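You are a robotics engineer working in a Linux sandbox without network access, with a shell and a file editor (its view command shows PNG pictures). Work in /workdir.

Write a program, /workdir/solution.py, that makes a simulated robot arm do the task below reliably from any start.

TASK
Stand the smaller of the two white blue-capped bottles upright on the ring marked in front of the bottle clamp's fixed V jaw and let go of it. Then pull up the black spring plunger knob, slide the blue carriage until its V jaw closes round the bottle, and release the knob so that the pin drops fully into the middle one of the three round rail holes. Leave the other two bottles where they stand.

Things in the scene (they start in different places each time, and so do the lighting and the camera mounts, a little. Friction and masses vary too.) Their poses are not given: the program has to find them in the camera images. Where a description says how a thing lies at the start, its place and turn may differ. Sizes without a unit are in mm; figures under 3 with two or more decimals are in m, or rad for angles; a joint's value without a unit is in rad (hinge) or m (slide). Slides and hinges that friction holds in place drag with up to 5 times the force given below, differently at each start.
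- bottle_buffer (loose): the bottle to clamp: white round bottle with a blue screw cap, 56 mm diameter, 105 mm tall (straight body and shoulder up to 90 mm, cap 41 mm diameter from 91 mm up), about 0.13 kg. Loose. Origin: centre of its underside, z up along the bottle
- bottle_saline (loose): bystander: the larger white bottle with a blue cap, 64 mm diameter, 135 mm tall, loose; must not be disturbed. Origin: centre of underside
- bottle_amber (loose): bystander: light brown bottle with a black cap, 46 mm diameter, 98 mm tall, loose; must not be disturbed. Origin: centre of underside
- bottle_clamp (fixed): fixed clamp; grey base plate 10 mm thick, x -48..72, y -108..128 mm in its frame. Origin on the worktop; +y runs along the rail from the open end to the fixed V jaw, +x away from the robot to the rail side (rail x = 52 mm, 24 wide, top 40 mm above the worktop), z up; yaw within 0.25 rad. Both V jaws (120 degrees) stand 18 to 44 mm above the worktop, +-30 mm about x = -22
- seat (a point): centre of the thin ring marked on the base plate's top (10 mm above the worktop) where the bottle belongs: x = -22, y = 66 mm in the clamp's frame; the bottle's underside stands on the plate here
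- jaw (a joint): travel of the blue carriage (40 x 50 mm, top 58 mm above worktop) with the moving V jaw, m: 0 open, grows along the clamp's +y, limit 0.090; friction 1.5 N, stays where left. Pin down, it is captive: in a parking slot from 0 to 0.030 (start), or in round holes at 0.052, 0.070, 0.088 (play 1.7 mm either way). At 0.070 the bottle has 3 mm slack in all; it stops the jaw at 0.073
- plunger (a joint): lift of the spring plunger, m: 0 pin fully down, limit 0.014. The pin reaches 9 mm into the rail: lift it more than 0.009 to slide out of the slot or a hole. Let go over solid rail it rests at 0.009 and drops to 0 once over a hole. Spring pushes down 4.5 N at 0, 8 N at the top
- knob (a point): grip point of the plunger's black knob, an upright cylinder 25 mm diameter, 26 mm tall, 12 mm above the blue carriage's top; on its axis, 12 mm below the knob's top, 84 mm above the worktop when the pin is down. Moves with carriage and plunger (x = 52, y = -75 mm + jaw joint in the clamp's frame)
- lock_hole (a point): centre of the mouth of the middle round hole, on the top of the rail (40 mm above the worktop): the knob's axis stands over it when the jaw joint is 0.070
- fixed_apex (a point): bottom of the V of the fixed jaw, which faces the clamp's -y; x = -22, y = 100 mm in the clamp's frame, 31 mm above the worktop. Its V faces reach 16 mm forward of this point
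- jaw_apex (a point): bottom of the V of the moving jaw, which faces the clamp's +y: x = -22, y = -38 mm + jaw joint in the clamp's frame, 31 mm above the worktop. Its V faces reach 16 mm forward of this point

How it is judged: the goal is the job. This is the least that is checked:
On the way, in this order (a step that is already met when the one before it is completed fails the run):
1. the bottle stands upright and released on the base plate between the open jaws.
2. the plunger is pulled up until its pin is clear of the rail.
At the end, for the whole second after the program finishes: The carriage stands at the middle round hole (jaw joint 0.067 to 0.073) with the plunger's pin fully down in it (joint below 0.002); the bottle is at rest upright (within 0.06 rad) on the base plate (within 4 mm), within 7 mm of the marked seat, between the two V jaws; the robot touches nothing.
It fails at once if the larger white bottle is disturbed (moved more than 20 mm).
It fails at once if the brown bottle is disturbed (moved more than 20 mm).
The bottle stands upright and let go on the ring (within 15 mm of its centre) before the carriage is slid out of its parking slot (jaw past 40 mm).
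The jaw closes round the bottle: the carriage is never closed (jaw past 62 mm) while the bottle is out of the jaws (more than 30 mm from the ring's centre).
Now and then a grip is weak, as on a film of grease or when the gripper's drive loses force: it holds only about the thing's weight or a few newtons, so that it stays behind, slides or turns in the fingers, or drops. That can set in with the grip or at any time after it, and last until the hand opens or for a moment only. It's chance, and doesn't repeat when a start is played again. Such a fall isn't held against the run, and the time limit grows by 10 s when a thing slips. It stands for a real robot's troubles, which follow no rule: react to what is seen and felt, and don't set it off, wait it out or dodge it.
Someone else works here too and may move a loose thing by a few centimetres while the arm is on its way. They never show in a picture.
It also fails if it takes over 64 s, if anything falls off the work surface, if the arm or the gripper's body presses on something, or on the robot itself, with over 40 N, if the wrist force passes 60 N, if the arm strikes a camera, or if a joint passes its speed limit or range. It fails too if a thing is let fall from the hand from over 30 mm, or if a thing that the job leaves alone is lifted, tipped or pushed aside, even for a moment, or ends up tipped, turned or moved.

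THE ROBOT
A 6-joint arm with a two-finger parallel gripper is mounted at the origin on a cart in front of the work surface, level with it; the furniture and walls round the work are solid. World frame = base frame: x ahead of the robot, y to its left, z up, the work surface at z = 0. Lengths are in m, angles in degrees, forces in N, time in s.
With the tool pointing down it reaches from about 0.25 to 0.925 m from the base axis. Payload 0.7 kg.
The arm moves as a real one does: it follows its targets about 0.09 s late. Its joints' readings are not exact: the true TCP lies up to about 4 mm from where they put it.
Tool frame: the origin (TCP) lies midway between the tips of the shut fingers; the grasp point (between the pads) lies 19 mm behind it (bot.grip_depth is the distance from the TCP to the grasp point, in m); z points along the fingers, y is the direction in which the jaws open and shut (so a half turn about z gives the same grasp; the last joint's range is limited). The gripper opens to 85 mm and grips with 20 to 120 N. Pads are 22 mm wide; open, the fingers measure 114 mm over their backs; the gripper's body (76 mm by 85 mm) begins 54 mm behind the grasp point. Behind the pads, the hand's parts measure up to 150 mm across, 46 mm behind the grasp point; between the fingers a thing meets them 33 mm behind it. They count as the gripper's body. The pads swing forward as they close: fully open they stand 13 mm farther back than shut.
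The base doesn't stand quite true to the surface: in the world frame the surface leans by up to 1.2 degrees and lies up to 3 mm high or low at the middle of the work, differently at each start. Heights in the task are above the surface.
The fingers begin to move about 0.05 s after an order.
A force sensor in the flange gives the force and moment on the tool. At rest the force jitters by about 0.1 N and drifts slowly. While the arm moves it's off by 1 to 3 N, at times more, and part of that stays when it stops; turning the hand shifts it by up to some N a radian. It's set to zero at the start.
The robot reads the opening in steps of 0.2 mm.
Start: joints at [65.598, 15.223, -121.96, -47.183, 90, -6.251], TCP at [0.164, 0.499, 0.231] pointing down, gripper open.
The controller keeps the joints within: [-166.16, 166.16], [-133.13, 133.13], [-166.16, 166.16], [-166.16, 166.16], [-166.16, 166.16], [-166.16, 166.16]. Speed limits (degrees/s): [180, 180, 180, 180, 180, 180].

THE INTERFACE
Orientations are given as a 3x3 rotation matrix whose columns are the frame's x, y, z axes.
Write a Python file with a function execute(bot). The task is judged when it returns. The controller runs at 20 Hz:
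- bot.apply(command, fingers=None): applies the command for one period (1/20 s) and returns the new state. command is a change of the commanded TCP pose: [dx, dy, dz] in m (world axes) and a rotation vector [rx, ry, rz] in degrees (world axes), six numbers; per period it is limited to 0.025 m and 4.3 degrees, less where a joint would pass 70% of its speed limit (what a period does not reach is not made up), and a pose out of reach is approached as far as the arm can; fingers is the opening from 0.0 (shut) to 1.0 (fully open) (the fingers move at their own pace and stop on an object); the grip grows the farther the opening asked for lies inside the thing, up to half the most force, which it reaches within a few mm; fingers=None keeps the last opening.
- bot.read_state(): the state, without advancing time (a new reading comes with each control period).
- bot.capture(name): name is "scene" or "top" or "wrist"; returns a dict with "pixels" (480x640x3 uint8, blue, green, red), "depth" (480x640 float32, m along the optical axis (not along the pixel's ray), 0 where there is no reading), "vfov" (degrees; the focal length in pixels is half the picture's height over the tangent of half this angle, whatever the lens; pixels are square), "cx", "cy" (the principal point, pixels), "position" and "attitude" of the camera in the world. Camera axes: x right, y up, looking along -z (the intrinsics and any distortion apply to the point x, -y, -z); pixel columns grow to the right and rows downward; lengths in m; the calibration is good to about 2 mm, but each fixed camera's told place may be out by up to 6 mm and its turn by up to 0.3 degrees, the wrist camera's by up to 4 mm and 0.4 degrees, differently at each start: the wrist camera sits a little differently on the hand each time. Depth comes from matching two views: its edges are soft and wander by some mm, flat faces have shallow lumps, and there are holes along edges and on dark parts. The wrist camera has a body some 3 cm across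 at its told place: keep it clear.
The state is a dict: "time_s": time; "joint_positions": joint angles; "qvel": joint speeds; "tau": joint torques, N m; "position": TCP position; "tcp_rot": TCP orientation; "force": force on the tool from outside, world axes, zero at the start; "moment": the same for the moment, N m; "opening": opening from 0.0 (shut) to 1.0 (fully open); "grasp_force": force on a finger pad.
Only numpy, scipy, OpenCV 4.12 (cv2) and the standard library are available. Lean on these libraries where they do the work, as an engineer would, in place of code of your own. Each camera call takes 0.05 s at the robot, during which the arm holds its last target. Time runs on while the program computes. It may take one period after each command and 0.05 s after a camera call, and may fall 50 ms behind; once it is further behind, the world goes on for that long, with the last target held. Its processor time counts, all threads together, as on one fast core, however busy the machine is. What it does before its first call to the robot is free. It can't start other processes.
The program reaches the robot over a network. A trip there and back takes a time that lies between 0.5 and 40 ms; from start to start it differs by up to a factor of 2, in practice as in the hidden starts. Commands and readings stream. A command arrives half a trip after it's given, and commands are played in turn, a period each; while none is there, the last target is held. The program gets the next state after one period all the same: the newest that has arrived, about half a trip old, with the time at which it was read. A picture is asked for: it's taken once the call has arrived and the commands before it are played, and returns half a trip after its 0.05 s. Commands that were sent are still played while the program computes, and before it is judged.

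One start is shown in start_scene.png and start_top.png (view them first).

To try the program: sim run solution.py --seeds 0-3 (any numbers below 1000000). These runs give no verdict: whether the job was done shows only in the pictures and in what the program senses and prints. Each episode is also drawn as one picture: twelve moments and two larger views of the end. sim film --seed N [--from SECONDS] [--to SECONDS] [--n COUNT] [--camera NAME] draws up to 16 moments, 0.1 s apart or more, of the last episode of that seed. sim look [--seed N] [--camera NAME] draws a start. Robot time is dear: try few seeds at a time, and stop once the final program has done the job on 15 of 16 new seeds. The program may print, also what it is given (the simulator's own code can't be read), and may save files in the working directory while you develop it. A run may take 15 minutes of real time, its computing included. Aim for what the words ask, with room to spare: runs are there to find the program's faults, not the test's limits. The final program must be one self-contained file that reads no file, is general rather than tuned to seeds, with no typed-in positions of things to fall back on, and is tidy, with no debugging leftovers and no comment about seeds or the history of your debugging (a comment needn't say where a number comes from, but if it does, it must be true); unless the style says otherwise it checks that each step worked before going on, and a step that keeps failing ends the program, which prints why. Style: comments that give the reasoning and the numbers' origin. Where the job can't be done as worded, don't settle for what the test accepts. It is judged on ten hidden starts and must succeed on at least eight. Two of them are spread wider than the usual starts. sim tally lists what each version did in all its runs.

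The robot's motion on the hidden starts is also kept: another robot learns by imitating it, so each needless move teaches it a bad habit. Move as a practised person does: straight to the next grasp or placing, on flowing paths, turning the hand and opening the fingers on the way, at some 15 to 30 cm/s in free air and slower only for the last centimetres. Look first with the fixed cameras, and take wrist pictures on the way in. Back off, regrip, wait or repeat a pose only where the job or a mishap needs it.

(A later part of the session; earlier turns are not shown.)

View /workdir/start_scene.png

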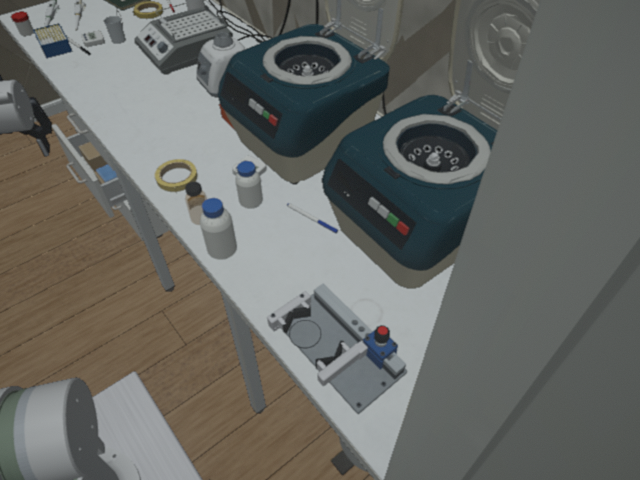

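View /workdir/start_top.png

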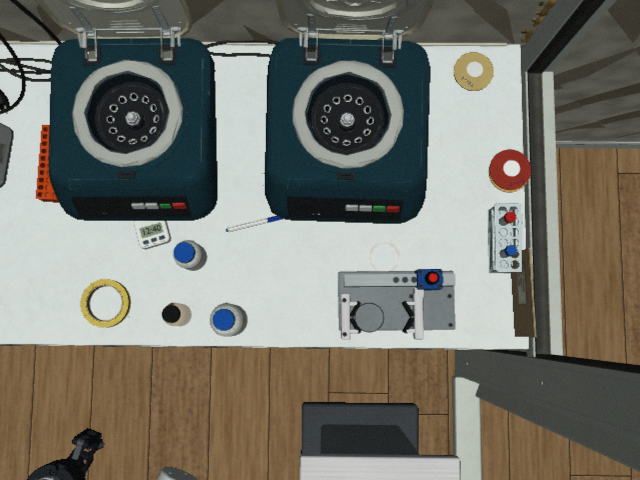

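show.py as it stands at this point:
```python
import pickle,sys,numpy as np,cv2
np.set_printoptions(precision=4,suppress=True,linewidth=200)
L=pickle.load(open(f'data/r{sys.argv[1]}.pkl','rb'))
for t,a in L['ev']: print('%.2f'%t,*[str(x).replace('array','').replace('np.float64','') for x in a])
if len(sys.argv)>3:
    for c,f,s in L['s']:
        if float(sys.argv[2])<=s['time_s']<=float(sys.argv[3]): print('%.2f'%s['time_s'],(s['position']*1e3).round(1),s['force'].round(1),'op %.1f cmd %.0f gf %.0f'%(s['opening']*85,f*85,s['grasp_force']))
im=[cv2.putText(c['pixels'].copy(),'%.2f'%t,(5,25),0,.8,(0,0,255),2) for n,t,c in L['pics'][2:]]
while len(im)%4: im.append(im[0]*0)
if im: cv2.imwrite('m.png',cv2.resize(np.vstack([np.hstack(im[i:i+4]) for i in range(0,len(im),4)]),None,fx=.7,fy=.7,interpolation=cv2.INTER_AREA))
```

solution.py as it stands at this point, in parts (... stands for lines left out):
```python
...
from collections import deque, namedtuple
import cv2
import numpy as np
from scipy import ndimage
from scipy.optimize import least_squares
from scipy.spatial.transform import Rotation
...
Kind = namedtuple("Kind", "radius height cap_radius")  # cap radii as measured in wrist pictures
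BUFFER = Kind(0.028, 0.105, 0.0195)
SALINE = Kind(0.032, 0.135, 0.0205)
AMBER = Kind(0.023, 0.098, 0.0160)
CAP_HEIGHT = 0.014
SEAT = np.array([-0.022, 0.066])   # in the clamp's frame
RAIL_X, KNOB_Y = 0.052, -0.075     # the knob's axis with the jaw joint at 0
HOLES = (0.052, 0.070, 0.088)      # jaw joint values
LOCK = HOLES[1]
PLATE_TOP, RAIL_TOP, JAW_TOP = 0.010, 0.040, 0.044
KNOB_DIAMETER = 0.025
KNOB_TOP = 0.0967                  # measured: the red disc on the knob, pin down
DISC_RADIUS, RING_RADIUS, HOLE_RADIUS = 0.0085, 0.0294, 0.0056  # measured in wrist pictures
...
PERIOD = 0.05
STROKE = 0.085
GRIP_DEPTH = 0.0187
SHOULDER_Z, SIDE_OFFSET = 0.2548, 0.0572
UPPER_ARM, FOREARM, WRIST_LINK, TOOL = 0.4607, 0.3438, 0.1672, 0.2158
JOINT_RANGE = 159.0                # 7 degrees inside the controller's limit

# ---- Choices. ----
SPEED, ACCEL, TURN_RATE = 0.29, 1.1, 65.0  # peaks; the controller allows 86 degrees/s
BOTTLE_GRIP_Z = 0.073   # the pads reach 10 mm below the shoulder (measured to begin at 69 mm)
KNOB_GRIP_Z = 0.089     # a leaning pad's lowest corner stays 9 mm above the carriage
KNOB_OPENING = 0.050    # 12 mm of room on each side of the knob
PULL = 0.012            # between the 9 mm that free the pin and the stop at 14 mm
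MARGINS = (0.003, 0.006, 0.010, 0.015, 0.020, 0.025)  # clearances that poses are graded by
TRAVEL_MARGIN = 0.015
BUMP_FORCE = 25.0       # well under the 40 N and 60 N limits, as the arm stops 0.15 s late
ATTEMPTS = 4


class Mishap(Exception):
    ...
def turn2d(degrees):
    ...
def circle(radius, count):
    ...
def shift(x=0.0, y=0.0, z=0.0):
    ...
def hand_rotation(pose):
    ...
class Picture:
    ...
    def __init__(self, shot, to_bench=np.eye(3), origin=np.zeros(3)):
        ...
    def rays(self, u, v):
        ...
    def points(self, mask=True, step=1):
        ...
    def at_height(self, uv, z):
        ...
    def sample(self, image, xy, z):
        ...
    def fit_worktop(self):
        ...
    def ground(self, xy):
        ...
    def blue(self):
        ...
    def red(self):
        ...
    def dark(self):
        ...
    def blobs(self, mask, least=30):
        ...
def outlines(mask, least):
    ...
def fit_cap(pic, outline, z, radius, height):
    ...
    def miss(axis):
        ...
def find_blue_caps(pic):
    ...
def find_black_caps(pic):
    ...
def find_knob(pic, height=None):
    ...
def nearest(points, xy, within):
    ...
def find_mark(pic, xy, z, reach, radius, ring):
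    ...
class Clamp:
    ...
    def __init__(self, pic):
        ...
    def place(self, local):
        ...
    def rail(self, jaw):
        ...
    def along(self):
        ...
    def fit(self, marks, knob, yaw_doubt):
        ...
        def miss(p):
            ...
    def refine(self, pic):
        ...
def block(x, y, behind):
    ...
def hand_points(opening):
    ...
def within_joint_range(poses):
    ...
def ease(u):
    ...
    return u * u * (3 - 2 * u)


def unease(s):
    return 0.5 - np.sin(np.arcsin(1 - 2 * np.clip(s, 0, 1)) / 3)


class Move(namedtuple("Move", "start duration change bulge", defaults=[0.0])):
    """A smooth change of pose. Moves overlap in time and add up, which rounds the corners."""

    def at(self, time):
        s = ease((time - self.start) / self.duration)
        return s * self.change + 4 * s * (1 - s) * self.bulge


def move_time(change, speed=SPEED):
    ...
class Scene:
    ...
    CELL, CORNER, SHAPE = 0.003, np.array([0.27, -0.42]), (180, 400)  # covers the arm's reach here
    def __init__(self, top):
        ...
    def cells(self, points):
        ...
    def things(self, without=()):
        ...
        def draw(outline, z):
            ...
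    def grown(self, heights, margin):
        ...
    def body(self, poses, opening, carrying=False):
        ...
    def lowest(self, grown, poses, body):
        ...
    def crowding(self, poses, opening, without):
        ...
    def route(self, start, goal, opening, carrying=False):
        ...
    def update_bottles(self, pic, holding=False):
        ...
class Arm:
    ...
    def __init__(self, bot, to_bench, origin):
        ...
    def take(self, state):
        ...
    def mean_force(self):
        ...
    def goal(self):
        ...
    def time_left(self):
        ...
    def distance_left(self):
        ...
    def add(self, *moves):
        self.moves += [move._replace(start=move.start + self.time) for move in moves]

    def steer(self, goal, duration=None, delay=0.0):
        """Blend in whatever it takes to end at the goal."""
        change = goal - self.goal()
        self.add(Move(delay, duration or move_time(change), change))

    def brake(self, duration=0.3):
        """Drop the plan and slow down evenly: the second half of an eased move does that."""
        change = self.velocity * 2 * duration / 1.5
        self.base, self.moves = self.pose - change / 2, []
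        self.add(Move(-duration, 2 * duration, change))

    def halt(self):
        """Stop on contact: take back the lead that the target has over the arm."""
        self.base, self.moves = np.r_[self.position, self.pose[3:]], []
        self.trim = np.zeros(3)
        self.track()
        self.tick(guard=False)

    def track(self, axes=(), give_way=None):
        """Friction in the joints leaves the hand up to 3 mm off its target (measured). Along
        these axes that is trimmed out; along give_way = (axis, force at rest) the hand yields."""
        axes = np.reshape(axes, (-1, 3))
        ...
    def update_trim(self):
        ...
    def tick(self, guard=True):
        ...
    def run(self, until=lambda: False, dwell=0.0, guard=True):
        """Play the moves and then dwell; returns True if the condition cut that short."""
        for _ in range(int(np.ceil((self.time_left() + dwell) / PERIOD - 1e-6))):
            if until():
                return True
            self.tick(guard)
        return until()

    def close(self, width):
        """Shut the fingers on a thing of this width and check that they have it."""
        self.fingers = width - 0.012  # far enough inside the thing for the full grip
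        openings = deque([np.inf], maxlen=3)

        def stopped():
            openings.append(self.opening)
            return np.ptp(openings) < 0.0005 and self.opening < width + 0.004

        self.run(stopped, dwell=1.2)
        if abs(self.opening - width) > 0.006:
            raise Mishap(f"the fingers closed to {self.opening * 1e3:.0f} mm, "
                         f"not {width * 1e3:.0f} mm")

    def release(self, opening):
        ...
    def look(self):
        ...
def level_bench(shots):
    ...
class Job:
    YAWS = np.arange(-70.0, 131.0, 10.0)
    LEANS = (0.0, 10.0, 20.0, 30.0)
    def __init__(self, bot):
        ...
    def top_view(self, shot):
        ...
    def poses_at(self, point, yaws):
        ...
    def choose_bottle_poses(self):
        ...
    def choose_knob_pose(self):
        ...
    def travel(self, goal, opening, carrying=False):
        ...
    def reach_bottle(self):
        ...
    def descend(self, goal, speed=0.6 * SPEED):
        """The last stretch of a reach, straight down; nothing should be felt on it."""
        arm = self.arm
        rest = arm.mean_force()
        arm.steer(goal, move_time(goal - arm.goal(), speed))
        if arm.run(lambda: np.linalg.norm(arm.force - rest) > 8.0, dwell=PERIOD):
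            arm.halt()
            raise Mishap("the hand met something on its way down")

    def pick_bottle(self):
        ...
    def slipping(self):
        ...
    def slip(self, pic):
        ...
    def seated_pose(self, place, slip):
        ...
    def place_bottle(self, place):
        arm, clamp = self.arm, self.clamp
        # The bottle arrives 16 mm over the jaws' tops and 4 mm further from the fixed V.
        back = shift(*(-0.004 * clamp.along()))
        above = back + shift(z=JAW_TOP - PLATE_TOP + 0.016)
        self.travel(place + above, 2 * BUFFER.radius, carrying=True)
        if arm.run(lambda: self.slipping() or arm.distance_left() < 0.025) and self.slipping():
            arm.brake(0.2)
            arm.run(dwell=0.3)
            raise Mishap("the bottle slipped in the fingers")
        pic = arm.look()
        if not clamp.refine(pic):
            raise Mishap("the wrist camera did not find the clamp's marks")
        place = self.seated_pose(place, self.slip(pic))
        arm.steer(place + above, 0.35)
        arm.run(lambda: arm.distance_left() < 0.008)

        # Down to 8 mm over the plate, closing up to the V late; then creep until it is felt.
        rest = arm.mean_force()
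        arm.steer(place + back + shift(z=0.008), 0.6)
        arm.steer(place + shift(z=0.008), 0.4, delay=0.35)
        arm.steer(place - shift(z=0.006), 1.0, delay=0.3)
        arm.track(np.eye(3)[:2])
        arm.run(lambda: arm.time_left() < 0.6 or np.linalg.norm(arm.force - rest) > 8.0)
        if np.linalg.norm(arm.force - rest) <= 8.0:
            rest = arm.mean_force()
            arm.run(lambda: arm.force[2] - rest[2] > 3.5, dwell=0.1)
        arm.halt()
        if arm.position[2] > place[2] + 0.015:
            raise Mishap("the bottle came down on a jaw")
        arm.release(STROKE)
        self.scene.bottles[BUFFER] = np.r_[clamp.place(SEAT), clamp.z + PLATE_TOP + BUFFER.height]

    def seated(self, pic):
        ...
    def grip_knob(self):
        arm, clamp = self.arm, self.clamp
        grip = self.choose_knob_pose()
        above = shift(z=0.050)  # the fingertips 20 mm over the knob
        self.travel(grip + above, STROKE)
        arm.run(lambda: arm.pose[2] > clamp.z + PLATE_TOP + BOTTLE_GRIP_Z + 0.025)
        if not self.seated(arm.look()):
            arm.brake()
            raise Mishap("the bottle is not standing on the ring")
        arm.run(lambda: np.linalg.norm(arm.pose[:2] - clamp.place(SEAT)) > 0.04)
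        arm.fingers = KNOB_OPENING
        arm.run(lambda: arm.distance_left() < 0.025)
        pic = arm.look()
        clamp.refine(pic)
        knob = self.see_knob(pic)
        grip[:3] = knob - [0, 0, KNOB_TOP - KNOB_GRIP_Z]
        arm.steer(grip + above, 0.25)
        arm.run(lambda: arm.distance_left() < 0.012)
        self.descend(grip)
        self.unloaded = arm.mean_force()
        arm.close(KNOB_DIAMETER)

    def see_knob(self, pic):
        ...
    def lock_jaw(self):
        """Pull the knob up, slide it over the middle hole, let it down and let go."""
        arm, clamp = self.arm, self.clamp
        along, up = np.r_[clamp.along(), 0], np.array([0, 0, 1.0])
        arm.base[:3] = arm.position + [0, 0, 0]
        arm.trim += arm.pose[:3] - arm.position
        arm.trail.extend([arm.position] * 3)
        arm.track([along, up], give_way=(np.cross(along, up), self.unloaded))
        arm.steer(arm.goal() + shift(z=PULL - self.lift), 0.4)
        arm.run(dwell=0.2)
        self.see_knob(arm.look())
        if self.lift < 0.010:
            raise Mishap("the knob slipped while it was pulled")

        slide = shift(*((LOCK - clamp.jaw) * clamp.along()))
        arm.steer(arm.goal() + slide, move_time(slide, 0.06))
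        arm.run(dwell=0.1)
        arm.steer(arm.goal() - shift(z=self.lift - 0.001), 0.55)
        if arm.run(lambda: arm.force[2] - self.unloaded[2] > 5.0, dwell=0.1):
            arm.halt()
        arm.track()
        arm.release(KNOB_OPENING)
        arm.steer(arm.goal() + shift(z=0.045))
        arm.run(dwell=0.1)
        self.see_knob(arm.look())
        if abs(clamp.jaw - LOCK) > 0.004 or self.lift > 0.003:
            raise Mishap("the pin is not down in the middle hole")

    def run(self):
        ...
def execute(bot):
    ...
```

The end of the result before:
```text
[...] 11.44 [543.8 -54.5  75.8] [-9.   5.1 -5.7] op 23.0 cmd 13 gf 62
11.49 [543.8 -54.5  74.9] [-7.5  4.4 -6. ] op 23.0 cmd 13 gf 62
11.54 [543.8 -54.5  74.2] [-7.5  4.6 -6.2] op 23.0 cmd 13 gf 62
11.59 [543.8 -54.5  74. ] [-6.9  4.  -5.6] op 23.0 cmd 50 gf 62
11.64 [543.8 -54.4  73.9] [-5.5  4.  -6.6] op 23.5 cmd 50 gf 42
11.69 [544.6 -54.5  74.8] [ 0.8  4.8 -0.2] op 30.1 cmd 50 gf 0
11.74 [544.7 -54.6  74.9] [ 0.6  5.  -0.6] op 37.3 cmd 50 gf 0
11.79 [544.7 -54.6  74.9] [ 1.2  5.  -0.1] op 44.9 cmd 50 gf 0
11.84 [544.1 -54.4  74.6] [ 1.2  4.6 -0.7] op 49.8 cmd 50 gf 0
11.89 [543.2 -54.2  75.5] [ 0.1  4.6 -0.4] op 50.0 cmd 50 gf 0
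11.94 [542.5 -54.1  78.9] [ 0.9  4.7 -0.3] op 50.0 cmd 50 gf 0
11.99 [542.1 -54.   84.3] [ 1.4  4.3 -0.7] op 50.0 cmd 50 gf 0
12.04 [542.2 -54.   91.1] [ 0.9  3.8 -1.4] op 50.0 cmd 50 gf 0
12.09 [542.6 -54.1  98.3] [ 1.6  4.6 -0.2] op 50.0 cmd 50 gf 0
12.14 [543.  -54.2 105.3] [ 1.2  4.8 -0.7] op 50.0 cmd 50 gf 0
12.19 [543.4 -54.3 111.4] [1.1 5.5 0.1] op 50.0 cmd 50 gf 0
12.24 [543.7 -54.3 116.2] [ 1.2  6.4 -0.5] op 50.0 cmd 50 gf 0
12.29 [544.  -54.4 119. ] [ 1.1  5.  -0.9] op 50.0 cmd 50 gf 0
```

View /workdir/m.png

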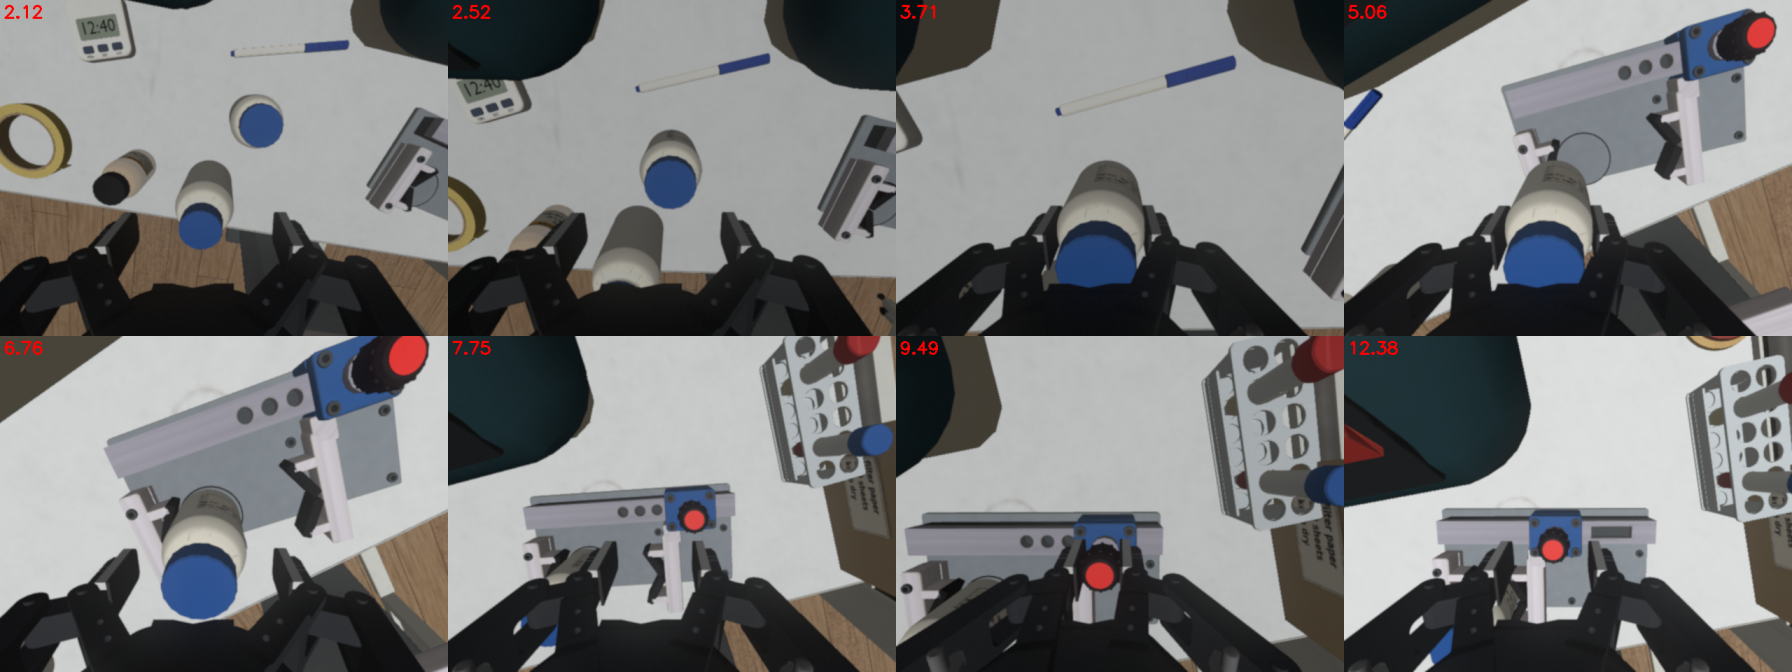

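```bash
cd /workdir; python3 - <<'E'
s=open('solution.py').read()
def rep(a,b):
    global s
    assert s.count(a)==1,a
    s=s.replace(a,b)
rep('''class Move(namedtuple("Move", "start duration change bulge", defaults=[0.0])):''','''def steady(u):
    return np.clip(u, 0, 1)


class Move(namedtuple("Move", "start duration change bulge profile", defaults=[0.0, ease])):''')
rep("s = ease((time - self.start) / self.duration)","s = self.profile((time - self.start) / self.duration)")
rep('''    def brake(self''','''    def creep(self, change, speed, delay=0.0):
        """Move at a low, even speed: the force of a contact then rises at a known rate."""
        self.add(Move(delay, max(np.linalg.norm(change) / speed, PERIOD), change, profile=steady))

    def brake(self''')
rep('''    def halt(self):
        """Stop on contact: take back the lead that the target has over the arm."""
        self.base, self.moves = np.r_[self.position, self.pose[3:]], []
''','''    def halt(self):
        """Stop on contact: take back the lead that the target has over the arm, and as much
        again as the arm goes on before the order reaches it."""
        back = self.velocity[:3] * PERIOD
        self.base, self.moves = np.r_[self.position - back, self.pose[3:]], []
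''')
a=s.index("        # Down to 8 mm over");b=s.index("        arm.halt()\n        if arm.position[2] > place[2]")
s=s[:a]+'''        # Down to 2 mm over the plate, ever slower and closing up to the V late. The arm is
        # stiff (15 N/mm, measured), so the plate is met at only 8 mm/s.
        rest = arm.mean_force()
        arm.steer(place + back + shift(z=0.010), 0.6)
        arm.steer(place + shift(z=0.003), 0.6, delay=0.3)
        arm.track(np.eye(3))
        arm.run(lambda: arm.time_left() < 0.2 or np.linalg.norm(arm.force - rest) > 8.0)
        if np.linalg.norm(arm.force - rest) <= 8.0:
            rest = arm.mean_force()
            arm.creep(shift(z=-0.008), 0.008)
            arm.run(lambda: arm.force[2] - rest[2] > 3.0, dwell=0.1)
'''+s[b:]
rep("""        arm.steer(arm.goal() + slide, move_time(slide, 0.06))
        arm.run(dwell=0.1)
""","""        arm.creep(slide, 0.035)
        if arm.run(lambda: (self.unloaded - arm.force) @ along > 13.0, dwell=0.1):
            arm.halt()
            arm.run(dwell=.4,guard=False)
            raise Mishap("the carriage is stuck")
""")
rep("def close(self, width):","def close(self, width, squeeze=0.012):")
rep("width - 0.012  #","width - squeeze  #")
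open('solution.py','w').write(s)
for n,sq in(('a',.012),('b',.002)):
    t=s.replace("PULL = 0.012","PULL = 0.005").replace("self.lift < 0.010","False").replace("arm.close(KNOB_DIAMETER)",f"arm.close(KNOB_DIAMETER,{sq})")
    open(f'exp_{n}.py','w').write(t+open('hook.py').read())
E
for n in a b; do sim run exp_$n.py --seeds 4 | grep -v printed;  python3 show.py 4573330 5.9 20 | awk '$1<6.7||$1>8.8||!/ op /' | tail -n +6; done
```

```text
seed 4: ran (12.0 s, 0.08 s of it while the program computed)
  peaks (forces smoothed over 0.04 s; joint_speed as a share of its limit): {'wrist_N': 30.36, 'joint_speed': 0.3}
      MISHAP 10.66 the carriage is stuck
    Stopped: the carriage is stuck.
    log 4573330
seed 4 drawn, picture: /workdir/pics/film_18_4.png
1 run
3.67 pick_bottle (([-0.0006,  0.    , -0.0313]), (-0.0003), 0.0526)
5.03 refine (True, ([0.48  , 0.0297]), '-11.49 0.0178 z -0.0006')
5.03 slip [-0.0001  0.     -0.0001]
6.42 halt (([0.4811, 0.0306, 0.0838]), ([-7.3,  3.3, 18.3]), 0.0526)
6.58 release (([0.4804, 0.0307, 0.0831]), ([ 1.9,  5.6, -0.6]), 0.0597)
6.58 choose_knob_pose [  0.528   -0.1058   0.0884 -11.4903  10.    ]
6.92 seated True
7.87 refine (True, ([0.4794, 0.0295]), '-11.37 0.0180 z 0.0001')
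7.87 see_knob jaw 0.0180 lift 0.0002
8.97 close (([ 0.529 , -0.1051,  0.0911]), ([-1. ,  6.6,  6.6]), 0.023)
9.66 see_knob jaw 0.0189 lift 0.0039
10.26 halt (([ 0.5321, -0.0905,  0.0965]), ([ -6.1, -21.9, -14.1]), 0.023)
10.66 MISHAP the carriage is stuck
5.92 [479.9  25.2  66.3] [ 1.6  4.7 -1.5] op 52.6 cmd 44 gf 63
5.97 [480.   26.7  65.9] [3.3 4.3 1.9] op 52.6 cmd 44 gf 63
6.03 [480.   28.2  65.9] [ 2.5  5.3 -0.2] op 52.6 cmd 44 gf 63
6.08 [479.9  29.5  65.9] [ 2.7  4.9 -0.4] op 52.6 cmd 44 gf 63
6.12 [479.9  30.5  65.9] [ 2.   4.8 -0.9] op 52.6 cmd 44 gf 63
6.17 [479.8  30.9  65.9] [1.8 3.  0.3] op 52.6 cmd 44 gf 63
6.22 [480.1  30.9  65.9] [ 2.4  4.3 -0.7] op 52.6 cmd 44 gf 63
6.28 [480.6  30.9  66. ] [ 1.9  4.8 -0.7] op 52.6 cmd 44 gf 63
6.33 [481.3  30.9  65.9] [1.3 4.4 0.9] op 52.6 cmd 44 gf 63
6.38 [481.9  30.8  65.8] [-4.4  3.6 11.7] op 52.6 cmd 44 gf 64
6.42 [482.   30.8  65.8] [-7.1  3.4 18.3] op 52.6 cmd 44 gf 65
6.47 [482.   30.8  65.8] [-7.7  3.5 20.3] op 52.6 cmd 85 gf 65
6.53 [481.9  30.8  65.7] [-0.2  3.6  2.5] op 53.1 cmd 85 gf 42
6.58 [481.2  30.9  65.1] [ 1.9  5.6 -0.6] op 59.7 cmd 85 gf 0
6.62 [481.1  31.   65. ] [1.9 5.2 0.4] op 66.7 cmd 85 gf 0
6.67 [480.9  31.   64.9] [2.6 4.9 0.5] op 73.5 cmd 85 gf 0
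8.82 [ 533.3 -105.3   72.8] [ 1.   4.6 -0.5] op 28.2 cmd 13 gf 0
8.87 [ 533.3 -105.6   73.2] [-4.6  7.3  7.8] op 23.0 cmd 13 gf 63
8.92 [ 533.2 -105.6   73.2] [-0.9  7.5  6.3] op 23.0 cmd 13 gf 63
8.97 [ 533.3 -105.5   73.2] [-0.9  6.6  6.6] op 23.0 cmd 13 gf 63
9.02 [ 533.3 -105.5   73.2] [-1.2  6.7  6.4] op 23.0 cmd 13 gf 63
9.07 [ 533.3 -105.5   73.2] [-1.   6.7  6.4] op 23.0 cmd 13 gf 63
9.12 [ 533.2 -105.5   73.2] [0.8 6.  8. ] op 23.0 cmd 13 gf 63
9.17 [ 533.  -105.5   73.2] [7.  4.5 2.2] op 23.0 cmd 13 gf 62
9.22 [ 532.8 -105.4   73.3] [14.   2.9 -5.3] op 23.0 cmd 13 gf 61
9.27 [ 532.8 -105.4   73.6] [13.7  2.3 -6.1] op 23.0 cmd 13 gf 61
9.32 [ 532.8 -105.4   74.3] [12.9  2.9 -6.6] op 23.0 cmd 13 gf 61
9.37 [ 532.8 -105.4   75. ] [12.   3.2 -6.4] op 23.0 cmd 13 gf 61
9.42 [ 532.8 -105.4   75.7] [10.5  4.1 -6.9] op 23.0 cmd 13 gf 61
9.47 [ 532.9 -105.4   76.3] [10.3  3.7 -6.7] op 23.0 cmd 13 gf 61
9.52 [ 532.9 -105.4   76.7] [ 9.7  4.  -6.7] op 23.0 cmd 13 gf 61
9.57 [ 532.9 -105.4   76.9] [ 8.4  3.8 -6.8] op 23.0 cmd 13 gf 61
9.71 [ 532.9 -105.4   77.2] [ 7.9  4.3 -7.1] op 23.0 cmd 13 gf 61
9.76 [ 532.9 -105.4   77.2] [ 7.6  4.4 -7.3] op 23.0 cmd 13 gf 61
9.81 [ 532.9 -105.4   77.2] [ 7.3  4.  -6.7] op 23.0 cmd 13 gf 61
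9.86 [ 533.  -105.3   77.2] [ 5.2  0.2 -6.7] op 23.0 cmd 13 gf 61
9.91 [ 533.2 -104.4   77.2] [ 3.7  1.  -6.9] op 23.0 cmd 13 gf 61
9.96 [ 533.5 -102.9   77.2] [ 3.9 -0.1 -7.2] op 23.0 cmd 13 gf 61
10.01 [ 533.9 -100.8   77.2] [ 2.4  0.6 -7.1] op 23.0 cmd 13 gf 61
10.06 [534.5 -98.2  77.4] [ 0.4  1.3 -7.9] op 23.0 cmd 13 gf 61
10.11 [535.3 -95.1  77.8] [-1.6  1.3 -8.1] op 23.0 cmd 13 gf 61
10.16 [535.9 -92.2  78.2] [-3.4 -2.6 -9.9] op 23.0 cmd 13 gf 61
10.21 [536.  -91.5  78.4] [ -3.3 -14.5 -13.7] op 23.0 cmd 13 gf 61
10.26 [536.1 -91.1  78.4] [ -6.3 -22.  -14. ] op 23.0 cmd 13 gf 61
10.31 [536.1 -90.9  78.4] [ -5.9 -22.2 -14.1] op 23.0 cmd 13 gf 61
10.36 [536.2 -91.3  78.9] [-7.2 -2.6 -9.2] op 23.0 cmd 13 gf 62
10.41 [536.2 -91.4  79.5] [-5.5  4.8 -7. ] op 23.0 cmd 13 gf 62
10.46 [536.3 -91.4  79.8] [-5.9  5.3 -5.1] op 23.0 cmd 13 gf 62
10.51 [536.3 -91.4  79.9] [-5.4  5.2 -5.4] op 23.0 cmd 13 gf 62
10.56 [536.3 -91.4  79.9] [-4.8  5.2 -5.5] op 23.0 cmd 13 gf 62
10.61 [536.3 -91.4  79.9] [-5.1  5.6 -5.6] op 23.0 cmd 13 gf 62
10.66 [536.3 -91.4  79.9] [-5.8  5.4 -5.3] op 23.0 cmd 13 gf 62
seed 4: ran (12.06 s, 0.14 s of it while the program computed)
  peaks (forces smoothed over 0.04 s; joint_speed as a share of its limit): {'wrist_N': 26.65, 'joint_speed': 0.3}
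      MISHAP 10.72 the carriage is stuck
    Stopped: the carriage is stuck.
    log 4573330
seed 4 drawn, picture: /workdir/pics/film_19_4.png
1 run
3.73 pick_bottle (([-0.0006,  0.    , -0.0314]), (-0.0003), 0.0526)
5.08 refine (True, ([0.48  , 0.0297]), '-11.49 0.0178 z -0.0005')
5.08 slip [-0.0001 -0.     -0.0001]
6.48 halt (([0.4811, 0.0306, 0.0838]), ([-7. ,  3.6, 17.2]), 0.0526)
6.63 release (([0.4805, 0.0307, 0.0832]), ([ 2.1,  4.2, -0.1]), 0.0597)
6.63 choose_knob_pose [  0.5279  -0.1058   0.0885 -11.4917  10.    ]
6.98 seated True
7.92 refine (True, ([0.4795, 0.0295]), '-11.38 0.0180 z 0.0000')
7.92 see_knob jaw 0.0180 lift 0.0001
9.03 close (([ 0.529 , -0.1051,  0.0909]), ([0.3, 6.9, 4.1]), 0.0237)
9.72 see_knob jaw 0.0188 lift 0.0037
10.32 halt (([ 0.532 , -0.091 ,  0.0955]), ([ -0.9, -19.2, -14. ]), 0.0237)
10.72 MISHAP the carriage is stuck
5.93 [480.   23.9  67.8] [ 1.4  5.1 -1.7] op 52.6 cmd 44 gf 63
5.98 [479.9  25.3  66.3] [ 2.7  5.  -1.2] op 52.6 cmd 44 gf 63
6.03 [480.   26.8  65.9] [3.4 4.9 0.3] op 52.6 cmd 44 gf 63
6.08 [480.   28.3  65.9] [ 2.3  5.  -0.3] op 52.6 cmd 44 gf 63
6.13 [479.9  29.6  65.9] [ 2.1  5.6 -1. ] op 52.6 cmd 44 gf 63
6.18 [479.8  30.6  65.9] [ 2.4  5.  -0.3] op 52.6 cmd 44 gf 63
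6.23 [479.8  30.9  65.9] [1.8 2.6 0.9] op 52.6 cmd 44 gf 63
6.28 [480.1  30.9  66. ] [ 1.3  3.6 -0.6] op 52.6 cmd 44 gf 63
6.33 [480.7  30.9  66. ] [ 1.4  4.6 -0.3] op 52.6 cmd 44 gf 63
6.38 [481.3  30.9  66. ] [ 2.3  4.3 -0.5] op 52.6 cmd 44 gf 63
6.43 [481.8  30.8  65.8] [-2.8  3.1  8.3] op 52.6 cmd 44 gf 64
6.48 [482.   30.8  65.8] [-6.7  3.7 17.3] op 52.6 cmd 44 gf 65
6.53 [482.   30.8  65.8] [-6.8  3.3 19.4] op 52.6 cmd 85 gf 65
6.58 [481.9  30.8  65.6] [-1.1  3.7  2.7] op 53.1 cmd 85 gf 42
6.63 [481.3  30.9  65.1] [ 2.1  4.2 -0.2] op 59.7 cmd 85 gf 0
6.68 [481.2  30.9  65.1] [ 2.2  4.9 -0.1] op 66.7 cmd 85 gf 0
8.82 [ 533.6 -105.    72.9] [ 0.9  4.5 -0.5] op 35.5 cmd 23 gf 0
8.88 [ 533.3 -105.3   72.8] [ 1.1  4.5 -0.2] op 28.2 cmd 23 gf 0
8.93 [ 533.3 -105.6   73. ] [-2.1  6.6  5.8] op 23.7 cmd 23 gf 33
8.97 [ 533.2 -105.5   73. ] [0.2 6.2 4. ] op 23.7 cmd 23 gf 35
9.03 [ 533.2 -105.5   73. ] [0.3 6.9 4. ] op 23.7 cmd 23 gf 35
9.07 [ 533.2 -105.5   73. ] [0.9 6.4 4.1] op 23.7 cmd 23 gf 35
9.12 [ 533.2 -105.5   73. ] [1.2 6.7 4.5] op 23.7 cmd 23 gf 35
9.18 [ 533.2 -105.5   73. ] [2.  6.6 8.1] op 23.7 cmd 23 gf 35
9.22 [ 533.1 -105.5   73. ] [6.3 5.2 6.4] op 23.7 cmd 23 gf 35
9.28 [ 532.8 -105.4   73.1] [12.4  3.1 -1. ] op 23.7 cmd 23 gf 34
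9.32 [ 532.7 -105.4   73.2] [16.1  2.2 -5.8] op 23.7 cmd 23 gf 34
9.38 [ 532.7 -105.4   73.7] [15.6  2.7 -6. ] op 23.7 cmd 23 gf 34
9.43 [ 532.7 -105.4   74.4] [14.7  3.8 -6.2] op 23.7 cmd 23 gf 34
9.47 [ 532.8 -105.4   75.1] [14.2  3.5 -5.8] op 23.7 cmd 23 gf 34
9.53 [ 532.8 -105.4   75.7] [12.8  3.7 -6.6] op 23.7 cmd 23 gf 34
9.57 [ 532.8 -105.4   76.1] [11.6  3.7 -6.5] op 23.7 cmd 23 gf 34
9.62 [ 532.8 -105.4   76.4] [10.9  4.2 -6.8] op 23.7 cmd 23 gf 34
9.77 [ 532.9 -105.4   76.8] [ 9.1  4.9 -7.5] op 23.7 cmd 23 gf 34
9.82 [ 532.9 -105.4   76.8] [ 9.6  4.6 -7.3] op 23.7 cmd 23 gf 34
9.87 [ 532.9 -105.4   76.8] [ 8.5  4.5 -6.9] op 23.7 cmd 23 gf 34
9.92 [ 532.9 -105.3   76.8] [ 6.6  0.7 -7.3] op 23.7 cmd 23 gf 34
9.97 [ 533.1 -104.6   76.9] [ 6.2 -0.3 -7.2] op 23.7 cmd 23 gf 34
10.02 [ 533.4 -103.1   76.9] [ 4.6  0.3 -7.7] op 23.7 cmd 23 gf 34
10.07 [ 533.8 -101.2   77. ] [ 4.1  0.4 -7.4] op 23.7 cmd 23 gf 34
10.12 [534.3 -98.8  77. ] [ 3.8  0.6 -7.5] op 23.7 cmd 23 gf 34
10.17 [534.8 -96.3  77.1] [ 4.2  0.8 -6.6] op 23.7 cmd 23 gf 34
10.22 [535.4 -93.7  77.2] [ 3.4  1.9 -6.8] op 23.7 cmd 23 gf 34
10.27 [535.8 -92.   77.4] [  0.5  -9.5 -11.6] op 23.7 cmd 23 gf 34
10.32 [535.8 -91.5  77.5] [ -1.1 -19.2 -13.9] op 23.7 cmd 23 gf 34
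10.37 [535.9 -91.4  77.5] [ -1.6 -19.  -14.3] op 23.7 cmd 23 gf 34
10.42 [535.9 -91.8  77.5] [ 0.   2.  -9.3] op 23.7 cmd 23 gf 34
10.47 [535.8 -92.6  77.5] [ 3.3  6.2 -6.2] op 23.7 cmd 23 gf 35
10.52 [535.7 -92.9  77.5] [ 2.8  7.2 -7.1] op 23.7 cmd 23 gf 35
10.57 [535.8 -92.9  77.6] [ 2.8  7.5 -7.1] op 23.7 cmd 23 gf 35
10.62 [535.8 -92.9  77.7] [ 2.2  7.6 -7.1] op 23.7 cmd 23 gf 35
10.67 [535.8 -92.9  77.8] [ 2.4  7.5 -7.2] op 23.7 cmd 23 gf 35
10.72 [535.8 -92.9  77.9] [ 2.1  7.2 -7.4] op 23.7 cmd 23 gf 35
```

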